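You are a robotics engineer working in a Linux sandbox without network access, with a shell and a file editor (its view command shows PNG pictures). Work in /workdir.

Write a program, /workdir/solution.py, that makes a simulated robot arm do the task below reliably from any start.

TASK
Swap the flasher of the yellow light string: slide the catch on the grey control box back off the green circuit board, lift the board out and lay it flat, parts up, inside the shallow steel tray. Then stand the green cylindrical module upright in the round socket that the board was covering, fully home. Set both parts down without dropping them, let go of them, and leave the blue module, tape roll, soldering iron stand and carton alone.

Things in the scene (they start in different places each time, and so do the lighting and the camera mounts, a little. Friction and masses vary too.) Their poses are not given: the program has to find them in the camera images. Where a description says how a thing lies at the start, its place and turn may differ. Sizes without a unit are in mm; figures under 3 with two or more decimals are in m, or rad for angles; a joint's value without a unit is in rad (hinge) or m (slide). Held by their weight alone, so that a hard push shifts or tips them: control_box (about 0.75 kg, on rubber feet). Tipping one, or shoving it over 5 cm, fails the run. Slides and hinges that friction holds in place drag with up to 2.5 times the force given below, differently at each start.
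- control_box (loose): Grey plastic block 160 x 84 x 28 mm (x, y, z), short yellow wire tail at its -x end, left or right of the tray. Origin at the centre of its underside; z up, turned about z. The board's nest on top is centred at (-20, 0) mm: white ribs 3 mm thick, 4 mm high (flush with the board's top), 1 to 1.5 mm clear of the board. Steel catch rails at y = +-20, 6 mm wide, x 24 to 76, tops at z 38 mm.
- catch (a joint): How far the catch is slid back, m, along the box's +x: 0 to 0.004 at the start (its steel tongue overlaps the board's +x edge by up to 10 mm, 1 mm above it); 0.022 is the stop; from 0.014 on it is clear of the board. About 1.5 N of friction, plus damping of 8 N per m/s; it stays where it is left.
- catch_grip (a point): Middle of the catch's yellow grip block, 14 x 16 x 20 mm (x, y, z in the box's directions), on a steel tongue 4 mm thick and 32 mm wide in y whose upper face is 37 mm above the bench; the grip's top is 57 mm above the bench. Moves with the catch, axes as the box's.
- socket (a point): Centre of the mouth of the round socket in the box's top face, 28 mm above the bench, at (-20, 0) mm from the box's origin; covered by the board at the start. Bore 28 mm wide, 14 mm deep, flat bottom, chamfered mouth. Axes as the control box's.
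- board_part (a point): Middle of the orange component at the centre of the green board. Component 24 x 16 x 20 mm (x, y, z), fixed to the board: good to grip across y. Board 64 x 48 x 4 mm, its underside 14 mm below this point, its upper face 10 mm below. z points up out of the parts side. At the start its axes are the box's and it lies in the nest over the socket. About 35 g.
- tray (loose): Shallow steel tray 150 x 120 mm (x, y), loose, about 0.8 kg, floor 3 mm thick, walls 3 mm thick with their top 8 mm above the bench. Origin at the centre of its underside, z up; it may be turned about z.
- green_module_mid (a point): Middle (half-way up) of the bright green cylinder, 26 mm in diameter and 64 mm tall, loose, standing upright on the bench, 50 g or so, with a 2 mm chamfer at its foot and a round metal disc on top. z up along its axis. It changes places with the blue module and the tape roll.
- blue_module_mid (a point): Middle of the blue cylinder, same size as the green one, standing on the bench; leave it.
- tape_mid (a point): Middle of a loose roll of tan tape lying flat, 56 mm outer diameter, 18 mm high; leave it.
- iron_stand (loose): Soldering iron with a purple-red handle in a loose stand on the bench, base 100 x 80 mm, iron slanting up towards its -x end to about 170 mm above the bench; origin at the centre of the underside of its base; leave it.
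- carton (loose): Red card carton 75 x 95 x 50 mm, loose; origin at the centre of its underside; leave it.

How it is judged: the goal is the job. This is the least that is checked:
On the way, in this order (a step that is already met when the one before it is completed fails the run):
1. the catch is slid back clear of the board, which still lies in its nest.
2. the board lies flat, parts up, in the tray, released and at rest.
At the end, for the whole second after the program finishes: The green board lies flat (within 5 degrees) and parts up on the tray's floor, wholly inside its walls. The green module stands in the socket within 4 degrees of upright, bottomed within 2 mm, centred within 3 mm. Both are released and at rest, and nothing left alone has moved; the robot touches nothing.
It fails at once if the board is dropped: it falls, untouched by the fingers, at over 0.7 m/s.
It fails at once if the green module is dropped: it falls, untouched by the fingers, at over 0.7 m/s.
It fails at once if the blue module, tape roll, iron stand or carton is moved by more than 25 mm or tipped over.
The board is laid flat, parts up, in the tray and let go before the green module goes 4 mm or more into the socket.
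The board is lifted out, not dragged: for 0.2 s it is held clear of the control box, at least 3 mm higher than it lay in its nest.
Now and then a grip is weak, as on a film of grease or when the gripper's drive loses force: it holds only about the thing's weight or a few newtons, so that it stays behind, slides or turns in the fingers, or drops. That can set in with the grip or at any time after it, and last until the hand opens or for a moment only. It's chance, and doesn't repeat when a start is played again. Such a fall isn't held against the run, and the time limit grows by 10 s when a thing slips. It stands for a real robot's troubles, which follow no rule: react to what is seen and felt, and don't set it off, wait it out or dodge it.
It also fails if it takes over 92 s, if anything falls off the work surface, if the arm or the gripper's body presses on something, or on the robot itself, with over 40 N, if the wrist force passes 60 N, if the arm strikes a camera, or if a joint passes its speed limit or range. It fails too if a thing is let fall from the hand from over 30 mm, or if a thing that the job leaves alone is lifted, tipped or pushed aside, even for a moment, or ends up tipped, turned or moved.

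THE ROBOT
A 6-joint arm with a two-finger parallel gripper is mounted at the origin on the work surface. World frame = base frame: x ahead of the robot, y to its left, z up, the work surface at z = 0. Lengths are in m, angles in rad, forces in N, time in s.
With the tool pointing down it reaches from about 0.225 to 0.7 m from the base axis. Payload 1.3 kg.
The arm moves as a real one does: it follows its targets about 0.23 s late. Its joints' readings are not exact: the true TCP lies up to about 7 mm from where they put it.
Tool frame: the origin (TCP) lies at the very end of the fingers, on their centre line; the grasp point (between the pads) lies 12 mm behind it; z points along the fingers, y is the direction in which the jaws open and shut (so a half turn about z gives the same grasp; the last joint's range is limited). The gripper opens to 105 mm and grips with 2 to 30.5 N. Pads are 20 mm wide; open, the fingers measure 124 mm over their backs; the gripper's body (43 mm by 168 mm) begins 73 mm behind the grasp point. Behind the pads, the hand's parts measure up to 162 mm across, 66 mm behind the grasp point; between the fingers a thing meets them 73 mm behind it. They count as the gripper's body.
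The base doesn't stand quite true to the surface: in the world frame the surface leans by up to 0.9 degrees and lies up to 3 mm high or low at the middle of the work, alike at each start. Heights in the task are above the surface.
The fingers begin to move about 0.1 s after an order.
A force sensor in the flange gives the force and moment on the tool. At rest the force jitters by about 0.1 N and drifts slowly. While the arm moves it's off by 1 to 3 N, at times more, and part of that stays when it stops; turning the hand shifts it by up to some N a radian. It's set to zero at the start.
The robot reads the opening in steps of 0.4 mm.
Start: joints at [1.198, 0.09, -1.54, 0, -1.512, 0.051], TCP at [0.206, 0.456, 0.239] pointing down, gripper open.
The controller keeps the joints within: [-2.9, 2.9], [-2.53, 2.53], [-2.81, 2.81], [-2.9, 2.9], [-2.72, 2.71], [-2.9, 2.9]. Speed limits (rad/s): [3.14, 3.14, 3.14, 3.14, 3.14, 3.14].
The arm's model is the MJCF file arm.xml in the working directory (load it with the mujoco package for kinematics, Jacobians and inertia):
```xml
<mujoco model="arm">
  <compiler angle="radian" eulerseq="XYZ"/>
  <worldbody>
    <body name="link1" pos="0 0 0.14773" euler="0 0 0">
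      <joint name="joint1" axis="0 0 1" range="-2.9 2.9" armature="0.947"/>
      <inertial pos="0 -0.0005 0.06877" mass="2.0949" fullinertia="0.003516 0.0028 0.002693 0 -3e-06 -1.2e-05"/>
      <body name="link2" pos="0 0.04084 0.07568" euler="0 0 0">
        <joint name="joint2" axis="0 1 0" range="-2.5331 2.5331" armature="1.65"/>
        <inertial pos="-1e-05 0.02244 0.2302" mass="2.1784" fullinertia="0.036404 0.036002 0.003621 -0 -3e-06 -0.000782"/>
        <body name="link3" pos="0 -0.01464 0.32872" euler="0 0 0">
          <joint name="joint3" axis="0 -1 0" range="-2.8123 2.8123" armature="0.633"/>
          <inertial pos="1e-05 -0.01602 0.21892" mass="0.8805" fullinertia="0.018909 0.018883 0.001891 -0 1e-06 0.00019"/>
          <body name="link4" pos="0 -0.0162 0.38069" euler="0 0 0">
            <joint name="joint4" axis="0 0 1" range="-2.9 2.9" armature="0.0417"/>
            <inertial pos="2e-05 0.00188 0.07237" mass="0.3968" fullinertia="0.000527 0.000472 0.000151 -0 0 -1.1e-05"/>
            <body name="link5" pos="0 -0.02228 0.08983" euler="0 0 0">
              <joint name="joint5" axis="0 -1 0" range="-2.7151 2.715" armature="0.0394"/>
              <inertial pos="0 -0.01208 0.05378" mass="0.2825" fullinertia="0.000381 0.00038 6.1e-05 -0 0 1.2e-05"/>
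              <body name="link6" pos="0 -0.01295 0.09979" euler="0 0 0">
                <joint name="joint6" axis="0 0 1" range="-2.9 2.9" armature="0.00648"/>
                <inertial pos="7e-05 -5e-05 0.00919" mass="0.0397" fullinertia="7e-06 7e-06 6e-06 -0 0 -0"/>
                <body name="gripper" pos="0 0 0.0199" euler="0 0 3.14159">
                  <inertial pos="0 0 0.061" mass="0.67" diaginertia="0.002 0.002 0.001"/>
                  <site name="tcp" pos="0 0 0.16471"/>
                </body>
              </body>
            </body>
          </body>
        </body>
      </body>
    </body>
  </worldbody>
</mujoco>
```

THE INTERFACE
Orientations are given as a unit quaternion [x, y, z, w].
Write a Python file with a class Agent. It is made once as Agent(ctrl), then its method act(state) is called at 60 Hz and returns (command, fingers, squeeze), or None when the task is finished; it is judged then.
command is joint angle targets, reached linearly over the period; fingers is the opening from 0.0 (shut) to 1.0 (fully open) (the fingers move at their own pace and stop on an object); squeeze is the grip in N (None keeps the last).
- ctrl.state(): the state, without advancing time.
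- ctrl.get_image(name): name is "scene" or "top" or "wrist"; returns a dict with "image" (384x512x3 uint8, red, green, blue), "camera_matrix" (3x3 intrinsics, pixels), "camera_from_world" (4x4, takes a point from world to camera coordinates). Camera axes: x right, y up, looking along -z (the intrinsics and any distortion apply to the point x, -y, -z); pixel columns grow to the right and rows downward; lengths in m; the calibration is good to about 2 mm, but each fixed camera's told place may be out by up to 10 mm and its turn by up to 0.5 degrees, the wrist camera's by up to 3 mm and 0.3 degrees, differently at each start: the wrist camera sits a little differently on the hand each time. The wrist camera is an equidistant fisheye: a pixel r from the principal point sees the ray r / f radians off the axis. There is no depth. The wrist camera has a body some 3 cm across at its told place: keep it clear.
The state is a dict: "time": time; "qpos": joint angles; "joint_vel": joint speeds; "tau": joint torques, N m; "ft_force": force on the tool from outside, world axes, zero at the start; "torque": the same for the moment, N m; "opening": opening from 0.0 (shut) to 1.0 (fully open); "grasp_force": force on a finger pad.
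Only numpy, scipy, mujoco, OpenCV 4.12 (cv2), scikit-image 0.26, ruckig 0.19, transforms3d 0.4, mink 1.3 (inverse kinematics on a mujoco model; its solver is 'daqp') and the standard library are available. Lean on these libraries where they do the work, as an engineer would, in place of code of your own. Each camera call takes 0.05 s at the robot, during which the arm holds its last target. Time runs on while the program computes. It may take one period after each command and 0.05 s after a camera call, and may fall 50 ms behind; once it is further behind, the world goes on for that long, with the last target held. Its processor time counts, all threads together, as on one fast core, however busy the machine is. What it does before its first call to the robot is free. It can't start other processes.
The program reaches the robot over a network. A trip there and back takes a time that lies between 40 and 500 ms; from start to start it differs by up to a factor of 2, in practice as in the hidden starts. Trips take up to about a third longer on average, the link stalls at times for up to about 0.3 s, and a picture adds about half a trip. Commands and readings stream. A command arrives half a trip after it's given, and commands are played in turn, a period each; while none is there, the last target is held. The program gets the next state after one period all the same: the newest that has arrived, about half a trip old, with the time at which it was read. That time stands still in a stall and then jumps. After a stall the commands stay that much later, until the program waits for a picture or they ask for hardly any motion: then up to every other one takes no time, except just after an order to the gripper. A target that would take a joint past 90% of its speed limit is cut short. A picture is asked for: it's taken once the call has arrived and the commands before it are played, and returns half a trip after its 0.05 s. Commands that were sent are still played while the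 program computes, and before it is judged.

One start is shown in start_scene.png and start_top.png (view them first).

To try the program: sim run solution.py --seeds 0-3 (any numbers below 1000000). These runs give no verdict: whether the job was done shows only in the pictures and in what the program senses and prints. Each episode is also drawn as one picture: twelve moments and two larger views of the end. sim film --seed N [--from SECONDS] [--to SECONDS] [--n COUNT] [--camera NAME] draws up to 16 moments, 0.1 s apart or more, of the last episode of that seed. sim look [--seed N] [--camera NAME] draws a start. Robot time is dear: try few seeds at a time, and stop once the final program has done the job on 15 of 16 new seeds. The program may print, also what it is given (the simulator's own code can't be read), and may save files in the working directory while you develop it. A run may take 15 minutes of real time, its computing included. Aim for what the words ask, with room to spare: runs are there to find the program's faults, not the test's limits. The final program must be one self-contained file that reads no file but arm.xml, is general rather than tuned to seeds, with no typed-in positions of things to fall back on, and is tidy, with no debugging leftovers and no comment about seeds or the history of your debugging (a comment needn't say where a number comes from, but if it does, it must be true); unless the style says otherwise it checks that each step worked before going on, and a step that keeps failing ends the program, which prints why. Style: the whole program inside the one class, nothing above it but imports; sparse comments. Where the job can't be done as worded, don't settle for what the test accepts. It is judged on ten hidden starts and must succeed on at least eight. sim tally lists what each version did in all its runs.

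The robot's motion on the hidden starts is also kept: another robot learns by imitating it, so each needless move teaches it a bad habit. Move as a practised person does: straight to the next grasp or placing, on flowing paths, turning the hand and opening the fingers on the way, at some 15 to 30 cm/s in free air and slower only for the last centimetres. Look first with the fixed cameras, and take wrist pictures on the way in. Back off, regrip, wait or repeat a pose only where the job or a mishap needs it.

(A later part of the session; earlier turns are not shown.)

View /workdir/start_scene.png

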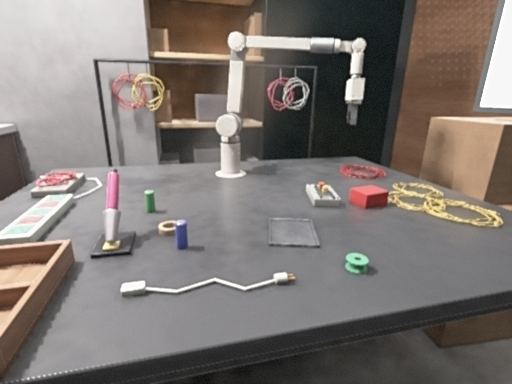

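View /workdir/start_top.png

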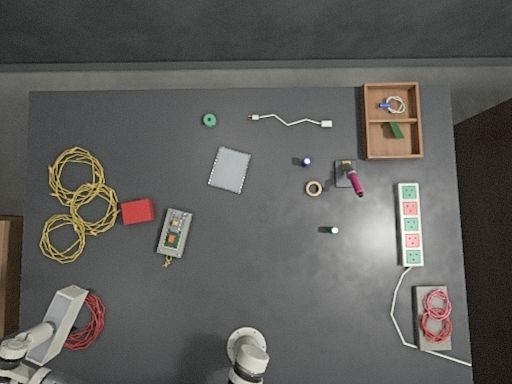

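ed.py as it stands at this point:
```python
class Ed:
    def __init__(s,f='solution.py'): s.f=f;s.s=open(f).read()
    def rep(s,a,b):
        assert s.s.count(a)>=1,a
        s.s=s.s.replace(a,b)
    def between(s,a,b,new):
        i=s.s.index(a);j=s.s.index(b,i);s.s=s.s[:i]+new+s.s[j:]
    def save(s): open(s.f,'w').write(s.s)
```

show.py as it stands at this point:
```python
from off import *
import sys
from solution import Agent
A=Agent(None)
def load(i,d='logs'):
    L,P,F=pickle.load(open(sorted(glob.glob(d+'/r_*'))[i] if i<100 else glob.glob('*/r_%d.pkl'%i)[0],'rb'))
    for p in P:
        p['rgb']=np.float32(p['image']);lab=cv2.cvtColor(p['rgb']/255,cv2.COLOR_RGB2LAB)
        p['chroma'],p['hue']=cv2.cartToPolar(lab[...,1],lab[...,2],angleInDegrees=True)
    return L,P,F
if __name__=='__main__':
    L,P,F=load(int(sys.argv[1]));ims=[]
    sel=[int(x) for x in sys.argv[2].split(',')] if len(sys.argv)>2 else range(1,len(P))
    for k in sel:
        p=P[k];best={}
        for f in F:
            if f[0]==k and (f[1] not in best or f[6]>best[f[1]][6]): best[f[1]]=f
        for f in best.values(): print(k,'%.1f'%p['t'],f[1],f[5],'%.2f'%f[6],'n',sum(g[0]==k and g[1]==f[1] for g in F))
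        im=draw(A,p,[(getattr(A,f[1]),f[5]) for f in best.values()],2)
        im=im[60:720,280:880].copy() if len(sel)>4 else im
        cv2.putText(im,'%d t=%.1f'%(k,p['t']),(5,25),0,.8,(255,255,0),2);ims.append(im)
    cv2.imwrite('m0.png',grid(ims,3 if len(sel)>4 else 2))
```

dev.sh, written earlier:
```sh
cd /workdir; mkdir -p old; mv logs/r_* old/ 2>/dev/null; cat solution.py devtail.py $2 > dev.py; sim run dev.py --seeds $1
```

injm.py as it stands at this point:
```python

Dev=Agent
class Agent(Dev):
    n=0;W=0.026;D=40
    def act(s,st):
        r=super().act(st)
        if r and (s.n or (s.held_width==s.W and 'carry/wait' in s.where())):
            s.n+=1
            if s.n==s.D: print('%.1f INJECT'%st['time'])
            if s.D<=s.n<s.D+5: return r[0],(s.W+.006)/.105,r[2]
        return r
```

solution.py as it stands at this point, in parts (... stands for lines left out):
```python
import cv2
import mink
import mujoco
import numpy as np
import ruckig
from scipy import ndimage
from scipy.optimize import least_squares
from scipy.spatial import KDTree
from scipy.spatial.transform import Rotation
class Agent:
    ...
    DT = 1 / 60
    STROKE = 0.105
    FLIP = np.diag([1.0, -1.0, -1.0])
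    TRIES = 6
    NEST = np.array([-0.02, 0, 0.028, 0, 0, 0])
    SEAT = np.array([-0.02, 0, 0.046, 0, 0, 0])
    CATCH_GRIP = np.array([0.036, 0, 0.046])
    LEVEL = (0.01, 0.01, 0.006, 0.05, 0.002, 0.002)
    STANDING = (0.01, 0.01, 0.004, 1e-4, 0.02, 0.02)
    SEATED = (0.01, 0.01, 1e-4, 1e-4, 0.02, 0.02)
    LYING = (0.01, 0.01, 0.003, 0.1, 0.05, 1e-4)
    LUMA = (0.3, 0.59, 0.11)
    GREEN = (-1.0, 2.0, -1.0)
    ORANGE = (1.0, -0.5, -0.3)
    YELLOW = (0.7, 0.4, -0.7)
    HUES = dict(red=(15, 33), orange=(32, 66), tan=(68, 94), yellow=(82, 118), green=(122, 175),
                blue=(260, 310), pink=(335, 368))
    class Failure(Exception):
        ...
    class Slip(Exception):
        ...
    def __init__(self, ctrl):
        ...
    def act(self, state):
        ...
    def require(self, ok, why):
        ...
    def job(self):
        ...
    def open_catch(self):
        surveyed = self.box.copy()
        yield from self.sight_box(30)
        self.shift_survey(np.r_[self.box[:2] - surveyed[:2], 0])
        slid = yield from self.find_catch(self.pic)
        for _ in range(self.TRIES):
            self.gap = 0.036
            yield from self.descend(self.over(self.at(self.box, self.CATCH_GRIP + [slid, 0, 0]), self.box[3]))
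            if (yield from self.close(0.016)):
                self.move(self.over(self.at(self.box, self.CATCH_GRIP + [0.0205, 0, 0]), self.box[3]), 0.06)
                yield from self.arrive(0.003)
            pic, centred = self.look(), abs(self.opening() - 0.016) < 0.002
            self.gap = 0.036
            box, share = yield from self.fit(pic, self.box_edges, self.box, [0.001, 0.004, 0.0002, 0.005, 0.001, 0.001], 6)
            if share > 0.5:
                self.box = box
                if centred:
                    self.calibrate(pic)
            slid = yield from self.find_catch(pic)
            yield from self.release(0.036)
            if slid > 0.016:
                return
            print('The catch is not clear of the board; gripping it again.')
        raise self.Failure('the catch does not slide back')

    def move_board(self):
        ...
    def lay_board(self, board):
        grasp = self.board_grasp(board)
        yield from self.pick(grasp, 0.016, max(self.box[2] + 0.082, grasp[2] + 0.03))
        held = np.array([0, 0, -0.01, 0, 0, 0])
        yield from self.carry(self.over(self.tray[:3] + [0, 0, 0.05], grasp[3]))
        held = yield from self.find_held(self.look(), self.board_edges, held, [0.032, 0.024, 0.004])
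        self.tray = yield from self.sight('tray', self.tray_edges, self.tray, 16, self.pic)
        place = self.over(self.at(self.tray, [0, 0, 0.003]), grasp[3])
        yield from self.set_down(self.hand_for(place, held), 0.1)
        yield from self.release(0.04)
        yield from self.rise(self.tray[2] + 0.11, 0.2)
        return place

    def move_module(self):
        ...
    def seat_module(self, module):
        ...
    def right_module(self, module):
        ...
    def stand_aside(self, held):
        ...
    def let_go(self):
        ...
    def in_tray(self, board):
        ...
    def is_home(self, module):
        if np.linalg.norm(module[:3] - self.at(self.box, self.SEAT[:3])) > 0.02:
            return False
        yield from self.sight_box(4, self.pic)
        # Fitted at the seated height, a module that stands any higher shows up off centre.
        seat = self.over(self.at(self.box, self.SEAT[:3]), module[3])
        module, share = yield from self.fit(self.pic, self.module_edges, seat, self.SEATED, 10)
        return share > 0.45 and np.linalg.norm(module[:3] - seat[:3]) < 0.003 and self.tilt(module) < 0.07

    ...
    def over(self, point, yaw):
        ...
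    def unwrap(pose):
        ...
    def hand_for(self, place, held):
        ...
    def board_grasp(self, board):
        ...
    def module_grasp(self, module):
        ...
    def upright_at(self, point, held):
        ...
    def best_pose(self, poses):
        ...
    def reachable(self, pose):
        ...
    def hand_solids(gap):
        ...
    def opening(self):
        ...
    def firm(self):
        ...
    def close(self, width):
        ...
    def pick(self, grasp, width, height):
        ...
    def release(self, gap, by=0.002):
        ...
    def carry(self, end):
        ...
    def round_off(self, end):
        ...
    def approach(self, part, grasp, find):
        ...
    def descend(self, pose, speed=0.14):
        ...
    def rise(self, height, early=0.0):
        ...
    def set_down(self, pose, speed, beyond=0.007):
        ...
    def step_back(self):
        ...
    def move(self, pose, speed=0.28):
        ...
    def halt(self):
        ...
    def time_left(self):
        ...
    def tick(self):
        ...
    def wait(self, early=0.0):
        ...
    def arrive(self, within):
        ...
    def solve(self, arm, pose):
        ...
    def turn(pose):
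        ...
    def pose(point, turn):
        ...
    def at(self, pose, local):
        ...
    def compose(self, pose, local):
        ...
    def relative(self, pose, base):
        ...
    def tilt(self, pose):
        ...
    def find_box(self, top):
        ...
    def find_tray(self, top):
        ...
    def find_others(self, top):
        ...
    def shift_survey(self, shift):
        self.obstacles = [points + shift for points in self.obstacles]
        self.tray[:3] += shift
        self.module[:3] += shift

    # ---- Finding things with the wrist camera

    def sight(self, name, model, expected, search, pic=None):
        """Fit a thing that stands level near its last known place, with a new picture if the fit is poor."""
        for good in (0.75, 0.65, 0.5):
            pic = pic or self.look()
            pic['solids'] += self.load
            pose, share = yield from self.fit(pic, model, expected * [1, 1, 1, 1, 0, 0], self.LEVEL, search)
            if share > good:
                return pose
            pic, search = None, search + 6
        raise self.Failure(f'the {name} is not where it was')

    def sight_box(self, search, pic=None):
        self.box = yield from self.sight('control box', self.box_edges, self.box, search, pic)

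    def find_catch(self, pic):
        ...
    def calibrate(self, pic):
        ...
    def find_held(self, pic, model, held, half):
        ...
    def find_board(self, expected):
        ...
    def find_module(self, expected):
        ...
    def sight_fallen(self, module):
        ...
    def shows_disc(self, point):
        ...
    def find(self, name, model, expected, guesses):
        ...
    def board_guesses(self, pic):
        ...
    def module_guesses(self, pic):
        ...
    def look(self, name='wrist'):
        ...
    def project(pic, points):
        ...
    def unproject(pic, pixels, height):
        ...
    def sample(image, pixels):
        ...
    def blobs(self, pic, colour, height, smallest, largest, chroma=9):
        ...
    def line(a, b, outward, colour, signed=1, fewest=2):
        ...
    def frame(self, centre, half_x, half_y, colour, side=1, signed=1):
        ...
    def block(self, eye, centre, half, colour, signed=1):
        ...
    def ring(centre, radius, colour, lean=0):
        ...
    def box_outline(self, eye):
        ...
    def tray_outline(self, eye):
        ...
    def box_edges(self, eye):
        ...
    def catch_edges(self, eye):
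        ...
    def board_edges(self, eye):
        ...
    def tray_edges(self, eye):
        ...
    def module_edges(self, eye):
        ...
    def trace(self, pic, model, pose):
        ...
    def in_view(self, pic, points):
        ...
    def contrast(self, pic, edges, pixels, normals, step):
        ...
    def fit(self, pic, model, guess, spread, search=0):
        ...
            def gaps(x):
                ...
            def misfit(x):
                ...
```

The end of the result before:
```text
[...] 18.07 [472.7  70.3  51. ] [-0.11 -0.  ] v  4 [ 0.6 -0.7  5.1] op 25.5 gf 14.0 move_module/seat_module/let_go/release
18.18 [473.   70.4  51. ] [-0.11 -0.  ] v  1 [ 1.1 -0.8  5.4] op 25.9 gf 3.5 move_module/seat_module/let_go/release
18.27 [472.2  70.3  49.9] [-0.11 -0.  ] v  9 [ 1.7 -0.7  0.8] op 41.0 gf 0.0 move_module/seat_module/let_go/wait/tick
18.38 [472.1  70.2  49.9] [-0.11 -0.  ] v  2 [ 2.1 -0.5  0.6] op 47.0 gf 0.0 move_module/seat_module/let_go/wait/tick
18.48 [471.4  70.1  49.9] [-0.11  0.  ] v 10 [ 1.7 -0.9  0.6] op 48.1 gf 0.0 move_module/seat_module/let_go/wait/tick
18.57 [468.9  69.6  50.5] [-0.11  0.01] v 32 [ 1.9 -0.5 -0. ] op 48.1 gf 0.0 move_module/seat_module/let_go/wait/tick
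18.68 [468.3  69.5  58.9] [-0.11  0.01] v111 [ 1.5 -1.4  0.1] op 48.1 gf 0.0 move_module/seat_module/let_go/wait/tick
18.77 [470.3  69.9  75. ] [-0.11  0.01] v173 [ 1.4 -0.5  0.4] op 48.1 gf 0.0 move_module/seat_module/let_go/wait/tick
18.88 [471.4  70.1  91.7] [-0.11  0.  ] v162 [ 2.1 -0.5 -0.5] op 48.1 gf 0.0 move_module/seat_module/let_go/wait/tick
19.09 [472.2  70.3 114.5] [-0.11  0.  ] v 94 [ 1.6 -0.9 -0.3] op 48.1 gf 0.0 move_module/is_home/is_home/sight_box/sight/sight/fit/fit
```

```bash
cd /workdir; cat > p6.py <<'E'
from ed import Ed
e=Ed()
e.rep("[0.0205, 0, 0]","[0.0215, 0, 0]");e.rep("slid > 0.016","slid > 0.0155")
e.rep("def sight(self, name, model, expected, search, pic=None):","def sight(self, name, model, expected, search, pic, good):")
e.rep("for good in (0.75, 0.65, 0.5):","for needed in good * np.array([1, 0.85, 0.7]):");e.rep("if share > good:","if share > needed:")
e.rep("self.tray, 16, self.pic)","self.tray, 16, self.pic, 0.55)");e.rep("self.box, search, pic)","self.box, search, pic, 0.72)")
e.rep("        return share > 0.45 and","        self.require(share < 0.45 or self.shows_disc(self.at(module, [0, 0, 0.032])), 'the module is upside down')\n        return share > 0.45 and")
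e.save()
E
python p6.py; sed -i "s|'carry/wait'|'carry/round_off'|" injm.py injb.py; bash dev.sh 16,18,19,20 injm.py | grep -vE "drawn|control box|catch|held|peaks"; bash dev.sh 21-24 injb.py | grep -vE "drawn|control box|catch"
```

```text
seed 16: ran (22.38 s, 0.06 s of it while the program computed)
  printed:
    The grip is weak; taking hold again.
    9.1 tray [ 0.5952 -0.1367 -0.0056  2.8303] [0.99]
    10.3 set_down short 0.7 mm
    15.0 INJECT
    The module is not in the hand; looking for it.
    home False [ 0.6239 -0.2847  0.0078 -2.1414  1.6359 -0.    ] [ 0.2529 -0.4867 -0.0039  1.0747  1.5504 -0.0143] 0.28
    The module has fallen over; standing it up.
    Stopped: the hand cannot reach the green module.
    log 942076
seed 18: ran (35.0 s, 0.07 s of it while the program computed)
  printed:
    8.2 tray [ 0.4876 -0.1181 -0.0056 -0.0238] [0.76]
    9.7 set_down short -1.2 mm
    14.2 INJECT
    The module is not in the hand; looking for it.
    home False [ 0.4362 -0.0727  0.0081 -1.7084  1.5613 -0.    ] [ 0.069  -0.2075 -0.0028  1.7534  1.5543 -0.0205] 0.39
    The module has fallen over; standing it up.
    fallen (array([ 0.4398, -0.0661,  0.0127]), array([0.1796, 0.971 , 0.158 ])) 0.16057959835817195
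    21.7 set_down short -0.7 mm
    25.7 set_down short 6.7 mm
    home False [0.3204 0.0138 0.0274 0.     0.0102 0.0097] [-0.0756 -0.1783 -0.016   0.3673  0.0099  0.0093] 1.00
    32.5 set_down short 0.7 mm
    home True [ 0.4579  0.1548  0.0424 -1.7537  0.0169 -0.0117] [ 0.0004  0.0007 -0.     -1.3828  0.0169 -0.0126] 0.83
    Done: the board lies in the tray and the green module is home.
    log 958189
seed 19: ran (35.65 s, 0.07 s of it while the program computed)
  printed:
    7.9 tray [ 0.5622 -0.0038 -0.007   0.267 ] [0.95]
    9.1 set_down short 0.5 mm
    14.3 INJECT
    The module is not in the hand; looking for it.
    home False [ 0.5817 -0.1579  0.0043  4.9549  1.5694 -0.    ] [ 0.3169 -0.3609 -0.0035  1.9616  1.568   3.0113] 0.32
    The module has fallen over; standing it up.
    fallen (array([ 0.5823, -0.1597,  0.0028]), array([-0.231 ,  0.9728, -0.0195])) -0.019088135504063544
    20.4 set_down short 0.4 mm
    25.3 set_down short -1.6 mm
    home False [ 0.3807 -0.0875  0.0258  0.      0.0047 -0.0024] [ 0.1034 -0.3876 -0.0172  0.3876  0.0043 -0.0026] 0.85
    33.2 set_down short -1.4 mm
    home True [ 0.433   0.3081  0.0432  1.8039  0.0292 -0.0063] [ 0.0007  0.0003 -0.      2.1871  0.0301 -0.0067] 0.79
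    Done: the board lies in the tray and the green module is home.
    log 957594
seed 20: ran (35.49 s, 0.07 s of it while the program computed)
  printed:
    7.4 tray [ 0.4398  0.0953 -0.0039  2.3754] [0.95]
    9.0 set_down short -2.6 mm
    14.1 INJECT
    The module is not in the hand; looking for it.
    home False [ 0.5052 -0.0245  0.0094  4.9064  1.6114  0.    ] [-0.0039 -0.2125 -0.003  -2.7043  1.5668 -3.1186] 0.14
    The module has fallen over; standing it up.
    fallen (array([ 0.5038, -0.0214,  0.0056]), array([-0.2043,  0.9784,  0.0316])) 0.27911349431570887
    21.0 set_down short -0.6 mm
    25.4 set_down short 2.8 mm
    home False [ 0.5618 -0.067   0.0268 -0.      0.0076  0.019 ] [ 0.0896 -0.3505 -0.0176 -0.0312  0.0072  0.0191] 0.99
    33.0 set_down short 0.0 mm
    home True [ 0.4598  0.2815  0.0417 -1.365   0.0223 -0.005 ] [ 0.0005  0.0006 -0.     -1.3964  0.0244 -0.0032] 0.88
    Done: the board lies in the tray and the green module is home.
    log 951664
4 run
seed 21: ran (25.65 s, 0.07 s of it while the program computed)
  peaks (forces smoothed over 0.04 s; joint_speed as a share of its limit): {'wrist_N': 6.79, 'joint_speed': 0.29}
  printed:
    7.5 INJECT
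    The board is not in the hand; looking for it.
    13.3 held [ 0.0003 -0.0002 -0.0121  0.      0.      0.    ] share 0.85
    13.3 tray [ 0.5424  0.3053 -0.003   1.5603] [0.99]
    14.3 set_down short 4.0 mm
    21.5 held [-0.0004  0.0003 -0.0072  0.      0.      0.    ] share 0.97
    23.2 set_down short 0.2 mm
    home True [ 0.6594  0.042   0.0385 -0.0043  0.037  -0.0076] [ 0.     -0.0007 -0.      0.3518  0.0416 -0.0084] 0.91
    Done: the board lies in the tray and the green module is home.
    log 985538
seed 22: ran (25.0 s, 0.07 s of it while the program computed)
  peaks (forces smoothed over 0.04 s; joint_speed as a share of its limit): {'wrist_N': 8.25, 'joint_speed': 0.36}
  printed:
    The grip is weak; taking hold again.
    8.2 INJECT
    The board is not in the hand; looking for it.
    13.7 held [ 0.0004 -0.0001 -0.0119  0.      0.      0.    ] share 0.81
    13.7 tray [ 0.6539 -0.0462 -0.0075  0.8631] [0.99]
    15.0 set_down short 0.4 mm
    20.7 held [ 0.0001  0.0001 -0.005   0.      0.      0.    ] share 0.91
    22.5 set_down short -0.8 mm
    home True [ 0.5657  0.1129  0.0385  0.0654  0.0384 -0.0051] [ 0.0001 -0.0004 -0.     -0.0879  0.0454 -0.0064] 0.87
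    Done: the board lies in the tray and the green module is home.
    log 985636
seed 23: ran (26.65 s, 0.07 s of it while the program computed)
  peaks (forces smoothed over 0.04 s; joint_speed as a share of its limit): {'wrist_N': 7.83, 'joint_speed': 0.4}
  printed:
    The grip is weak; taking hold again.
    8.0 INJECT
    The board is not in the hand; looking for it.
    14.2 held [ 0.0002 -0.0001 -0.0124  0.      0.      0.    ] share 0.87
    14.2 tray [ 0.5367  0.2826 -0.0011  0.5813] [1.0]
    15.4 set_down short 0.1 mm
    22.7 held [ 0.0004  0.0002 -0.0072  0.      0.      0.    ] share 0.91
    24.2 set_down short 2.2 mm
    home True [ 0.6075  0.0703  0.0431  1.4978  0.019  -0.0079] [ 0.0016 -0.0007  0.      1.839   0.0179 -0.0069] 0.88
    Done: the board lies in the tray and the green module is home.
    log 987124
seed 24: ran (25.28 s, 0.07 s of it while the program computed)
  peaks (forces smoothed over 0.04 s; joint_speed as a share of its limit): {'wrist_N': 13.12, 'joint_speed': 0.25}
  printed:
    6.7 INJECT
    The board is not in the hand; looking for it.
    12.3 held [-0.0008 -0.0002 -0.0125  0.      0.      0.    ] share 0.97
    12.3 tray [ 0.617  -0.0198 -0.0074  1.0799] [1.0]
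    13.7 set_down short -0.3 mm
    20.7 held [-0.0004 -0.0001 -0.0068  0.      0.      0.    ] share 1.00
    22.3 set_down short 2.1 mm
    home True [ 0.4665  0.1635  0.0384 -0.0595  0.0398  0.0054] [-0.      0.0002 -0.     -0.09    0.0367  0.0025] 0.88
    Done: the board lies in the tray and the green module is home.
    log 986230
4 run
```

```bash
cd /workdir; cp logs/* old/; cat > t15.py <<'E'
from show import *
import mink
L,P,F=load(942076);l=L[-1];A.commanded.update(l['st']['qpos']);A.goal=A.target=l['target'];print(A.target,l['w'],[x['w'] for x in L[-4:]],len(P))
m=np.array([ 0.6239,-0.2847,0.0078,-2.1414,1.6359,0]);axis=A.turn(m)[:,2]
def chk(pose):
    trial=mink.Configuration(A.commanded.model,A.commanded.q)
    for via in np.linspace(A.target,pose+[0,0,.06,0,0,0],8): e=A.solve(trial,via)
    print(pose,'%.4f'%e,trial.q.round(2),A.reachable(pose))
for pitch in (.35,.1):
    for a in (axis,-axis): chk(A.over(m[:3]+.05*a+[0,0,.1],np.arctan2(a[1],a[0]))+[0,0,0,0,pitch,0])
h=np.arctan2(axis[1],axis[0])
for s in (.8,.55):
    for t,p in ((0,s),(np.pi,-s)): chk(A.unwrap(np.r_[m[:3],h+t,p,0]))
o=[]
for fn in sorted(glob.glob('old/r_*')):
    L,P,F=load(int(fn.split('_')[1][:-4]))
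    if 'is_home' not in L[-2]['w']: continue
    k=F[-1][0];b=[f for f in F if f[0]==k and f[1]=='box_edges'][-1][5];seat=A.over(A.at(b,A.SEAT[:3]),0)
    def mod(e):
        r=A.module_edges(e);return r[r[:,2]>-.015]
    r,s=run(A.fit(P[k],mod,seat,[.01,.01,1e-4,1e-4,1e-4,1e-4],10));o.append((np.linalg.norm(r[:3]-seat[:3])*1000,s))
print(np.array(o).round(2).T)
E
python t15.py
```

```text
[ 0.6508 -0.2427  0.1989  1.0002  0.35    0.    ]  ['move_module/right_module/sight_fallen/sight_fallen/best_pose', 'move_module/right_module/sight_fallen/sight_fallen/best_pose', 'move_module/right_module/sight_fallen/sight_fallen/best_pose', ''] 10
[ 0.597  -0.3267  0.1045 -2.1414  0.35    0.    ] 0.0002 [-0.61  0.7  -0.94  0.35 -1.52  1.51] False
[ 0.6508 -0.2427  0.1111  1.0002  0.35    0.    ] 0.0000 [-0.19  0.87 -0.72 -0.33 -1.68 -1.21] True
[ 0.597  -0.3267  0.1045 -2.1414  0.1     0.    ] 0.0001 [-0.51  0.69 -0.94  0.1  -1.51  1.63] False
[ 0.6508 -0.2427  0.1111  1.0002  0.1     0.    ] 0.0000 [-0.28  0.78 -0.81 -0.1  -1.58 -1.28] True
[ 0.6239 -0.2847  0.0078 -2.1414  0.8     0.    ] 0.0014 [-0.71  0.86 -1.04  0.8  -1.44  1.24] False
[ 0.6239 -0.2847  0.0078  1.0002 -0.8     0.    ] 0.0001 [-0.71  0.86 -1.03  0.8  -1.44 -1.89] True
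[ 0.6239 -0.2847  0.0078 -2.1414  0.55    0.    ] 0.0014 [-0.62  2.1   1.15  0.65 -2.11  1.89] False
[ 0.6239 -0.2847  0.0078  1.0002 -0.55    0.    ] 0.0000 [-0.62  0.79 -1.06  0.56 -1.36 -1.76] True
[[1.11 0.7  0.87 0.81 0.71 0.23 1.22 1.63 0.21 0.76 1.38 0.59 0.63 0.65 1.25 0.33 0.28 1.06 0.83 0.98 0.92 1.24 1.53 1.15 1.31]
 [0.89 0.94 0.9  0.76 0.85 0.78 0.81 0.81 0.94 0.89 0.85 0.87 0.83 0.86 0.86 0.81 0.92 0.85 0.86 0.8  0.9  0.87 0.83 0.93 0.88]]
```

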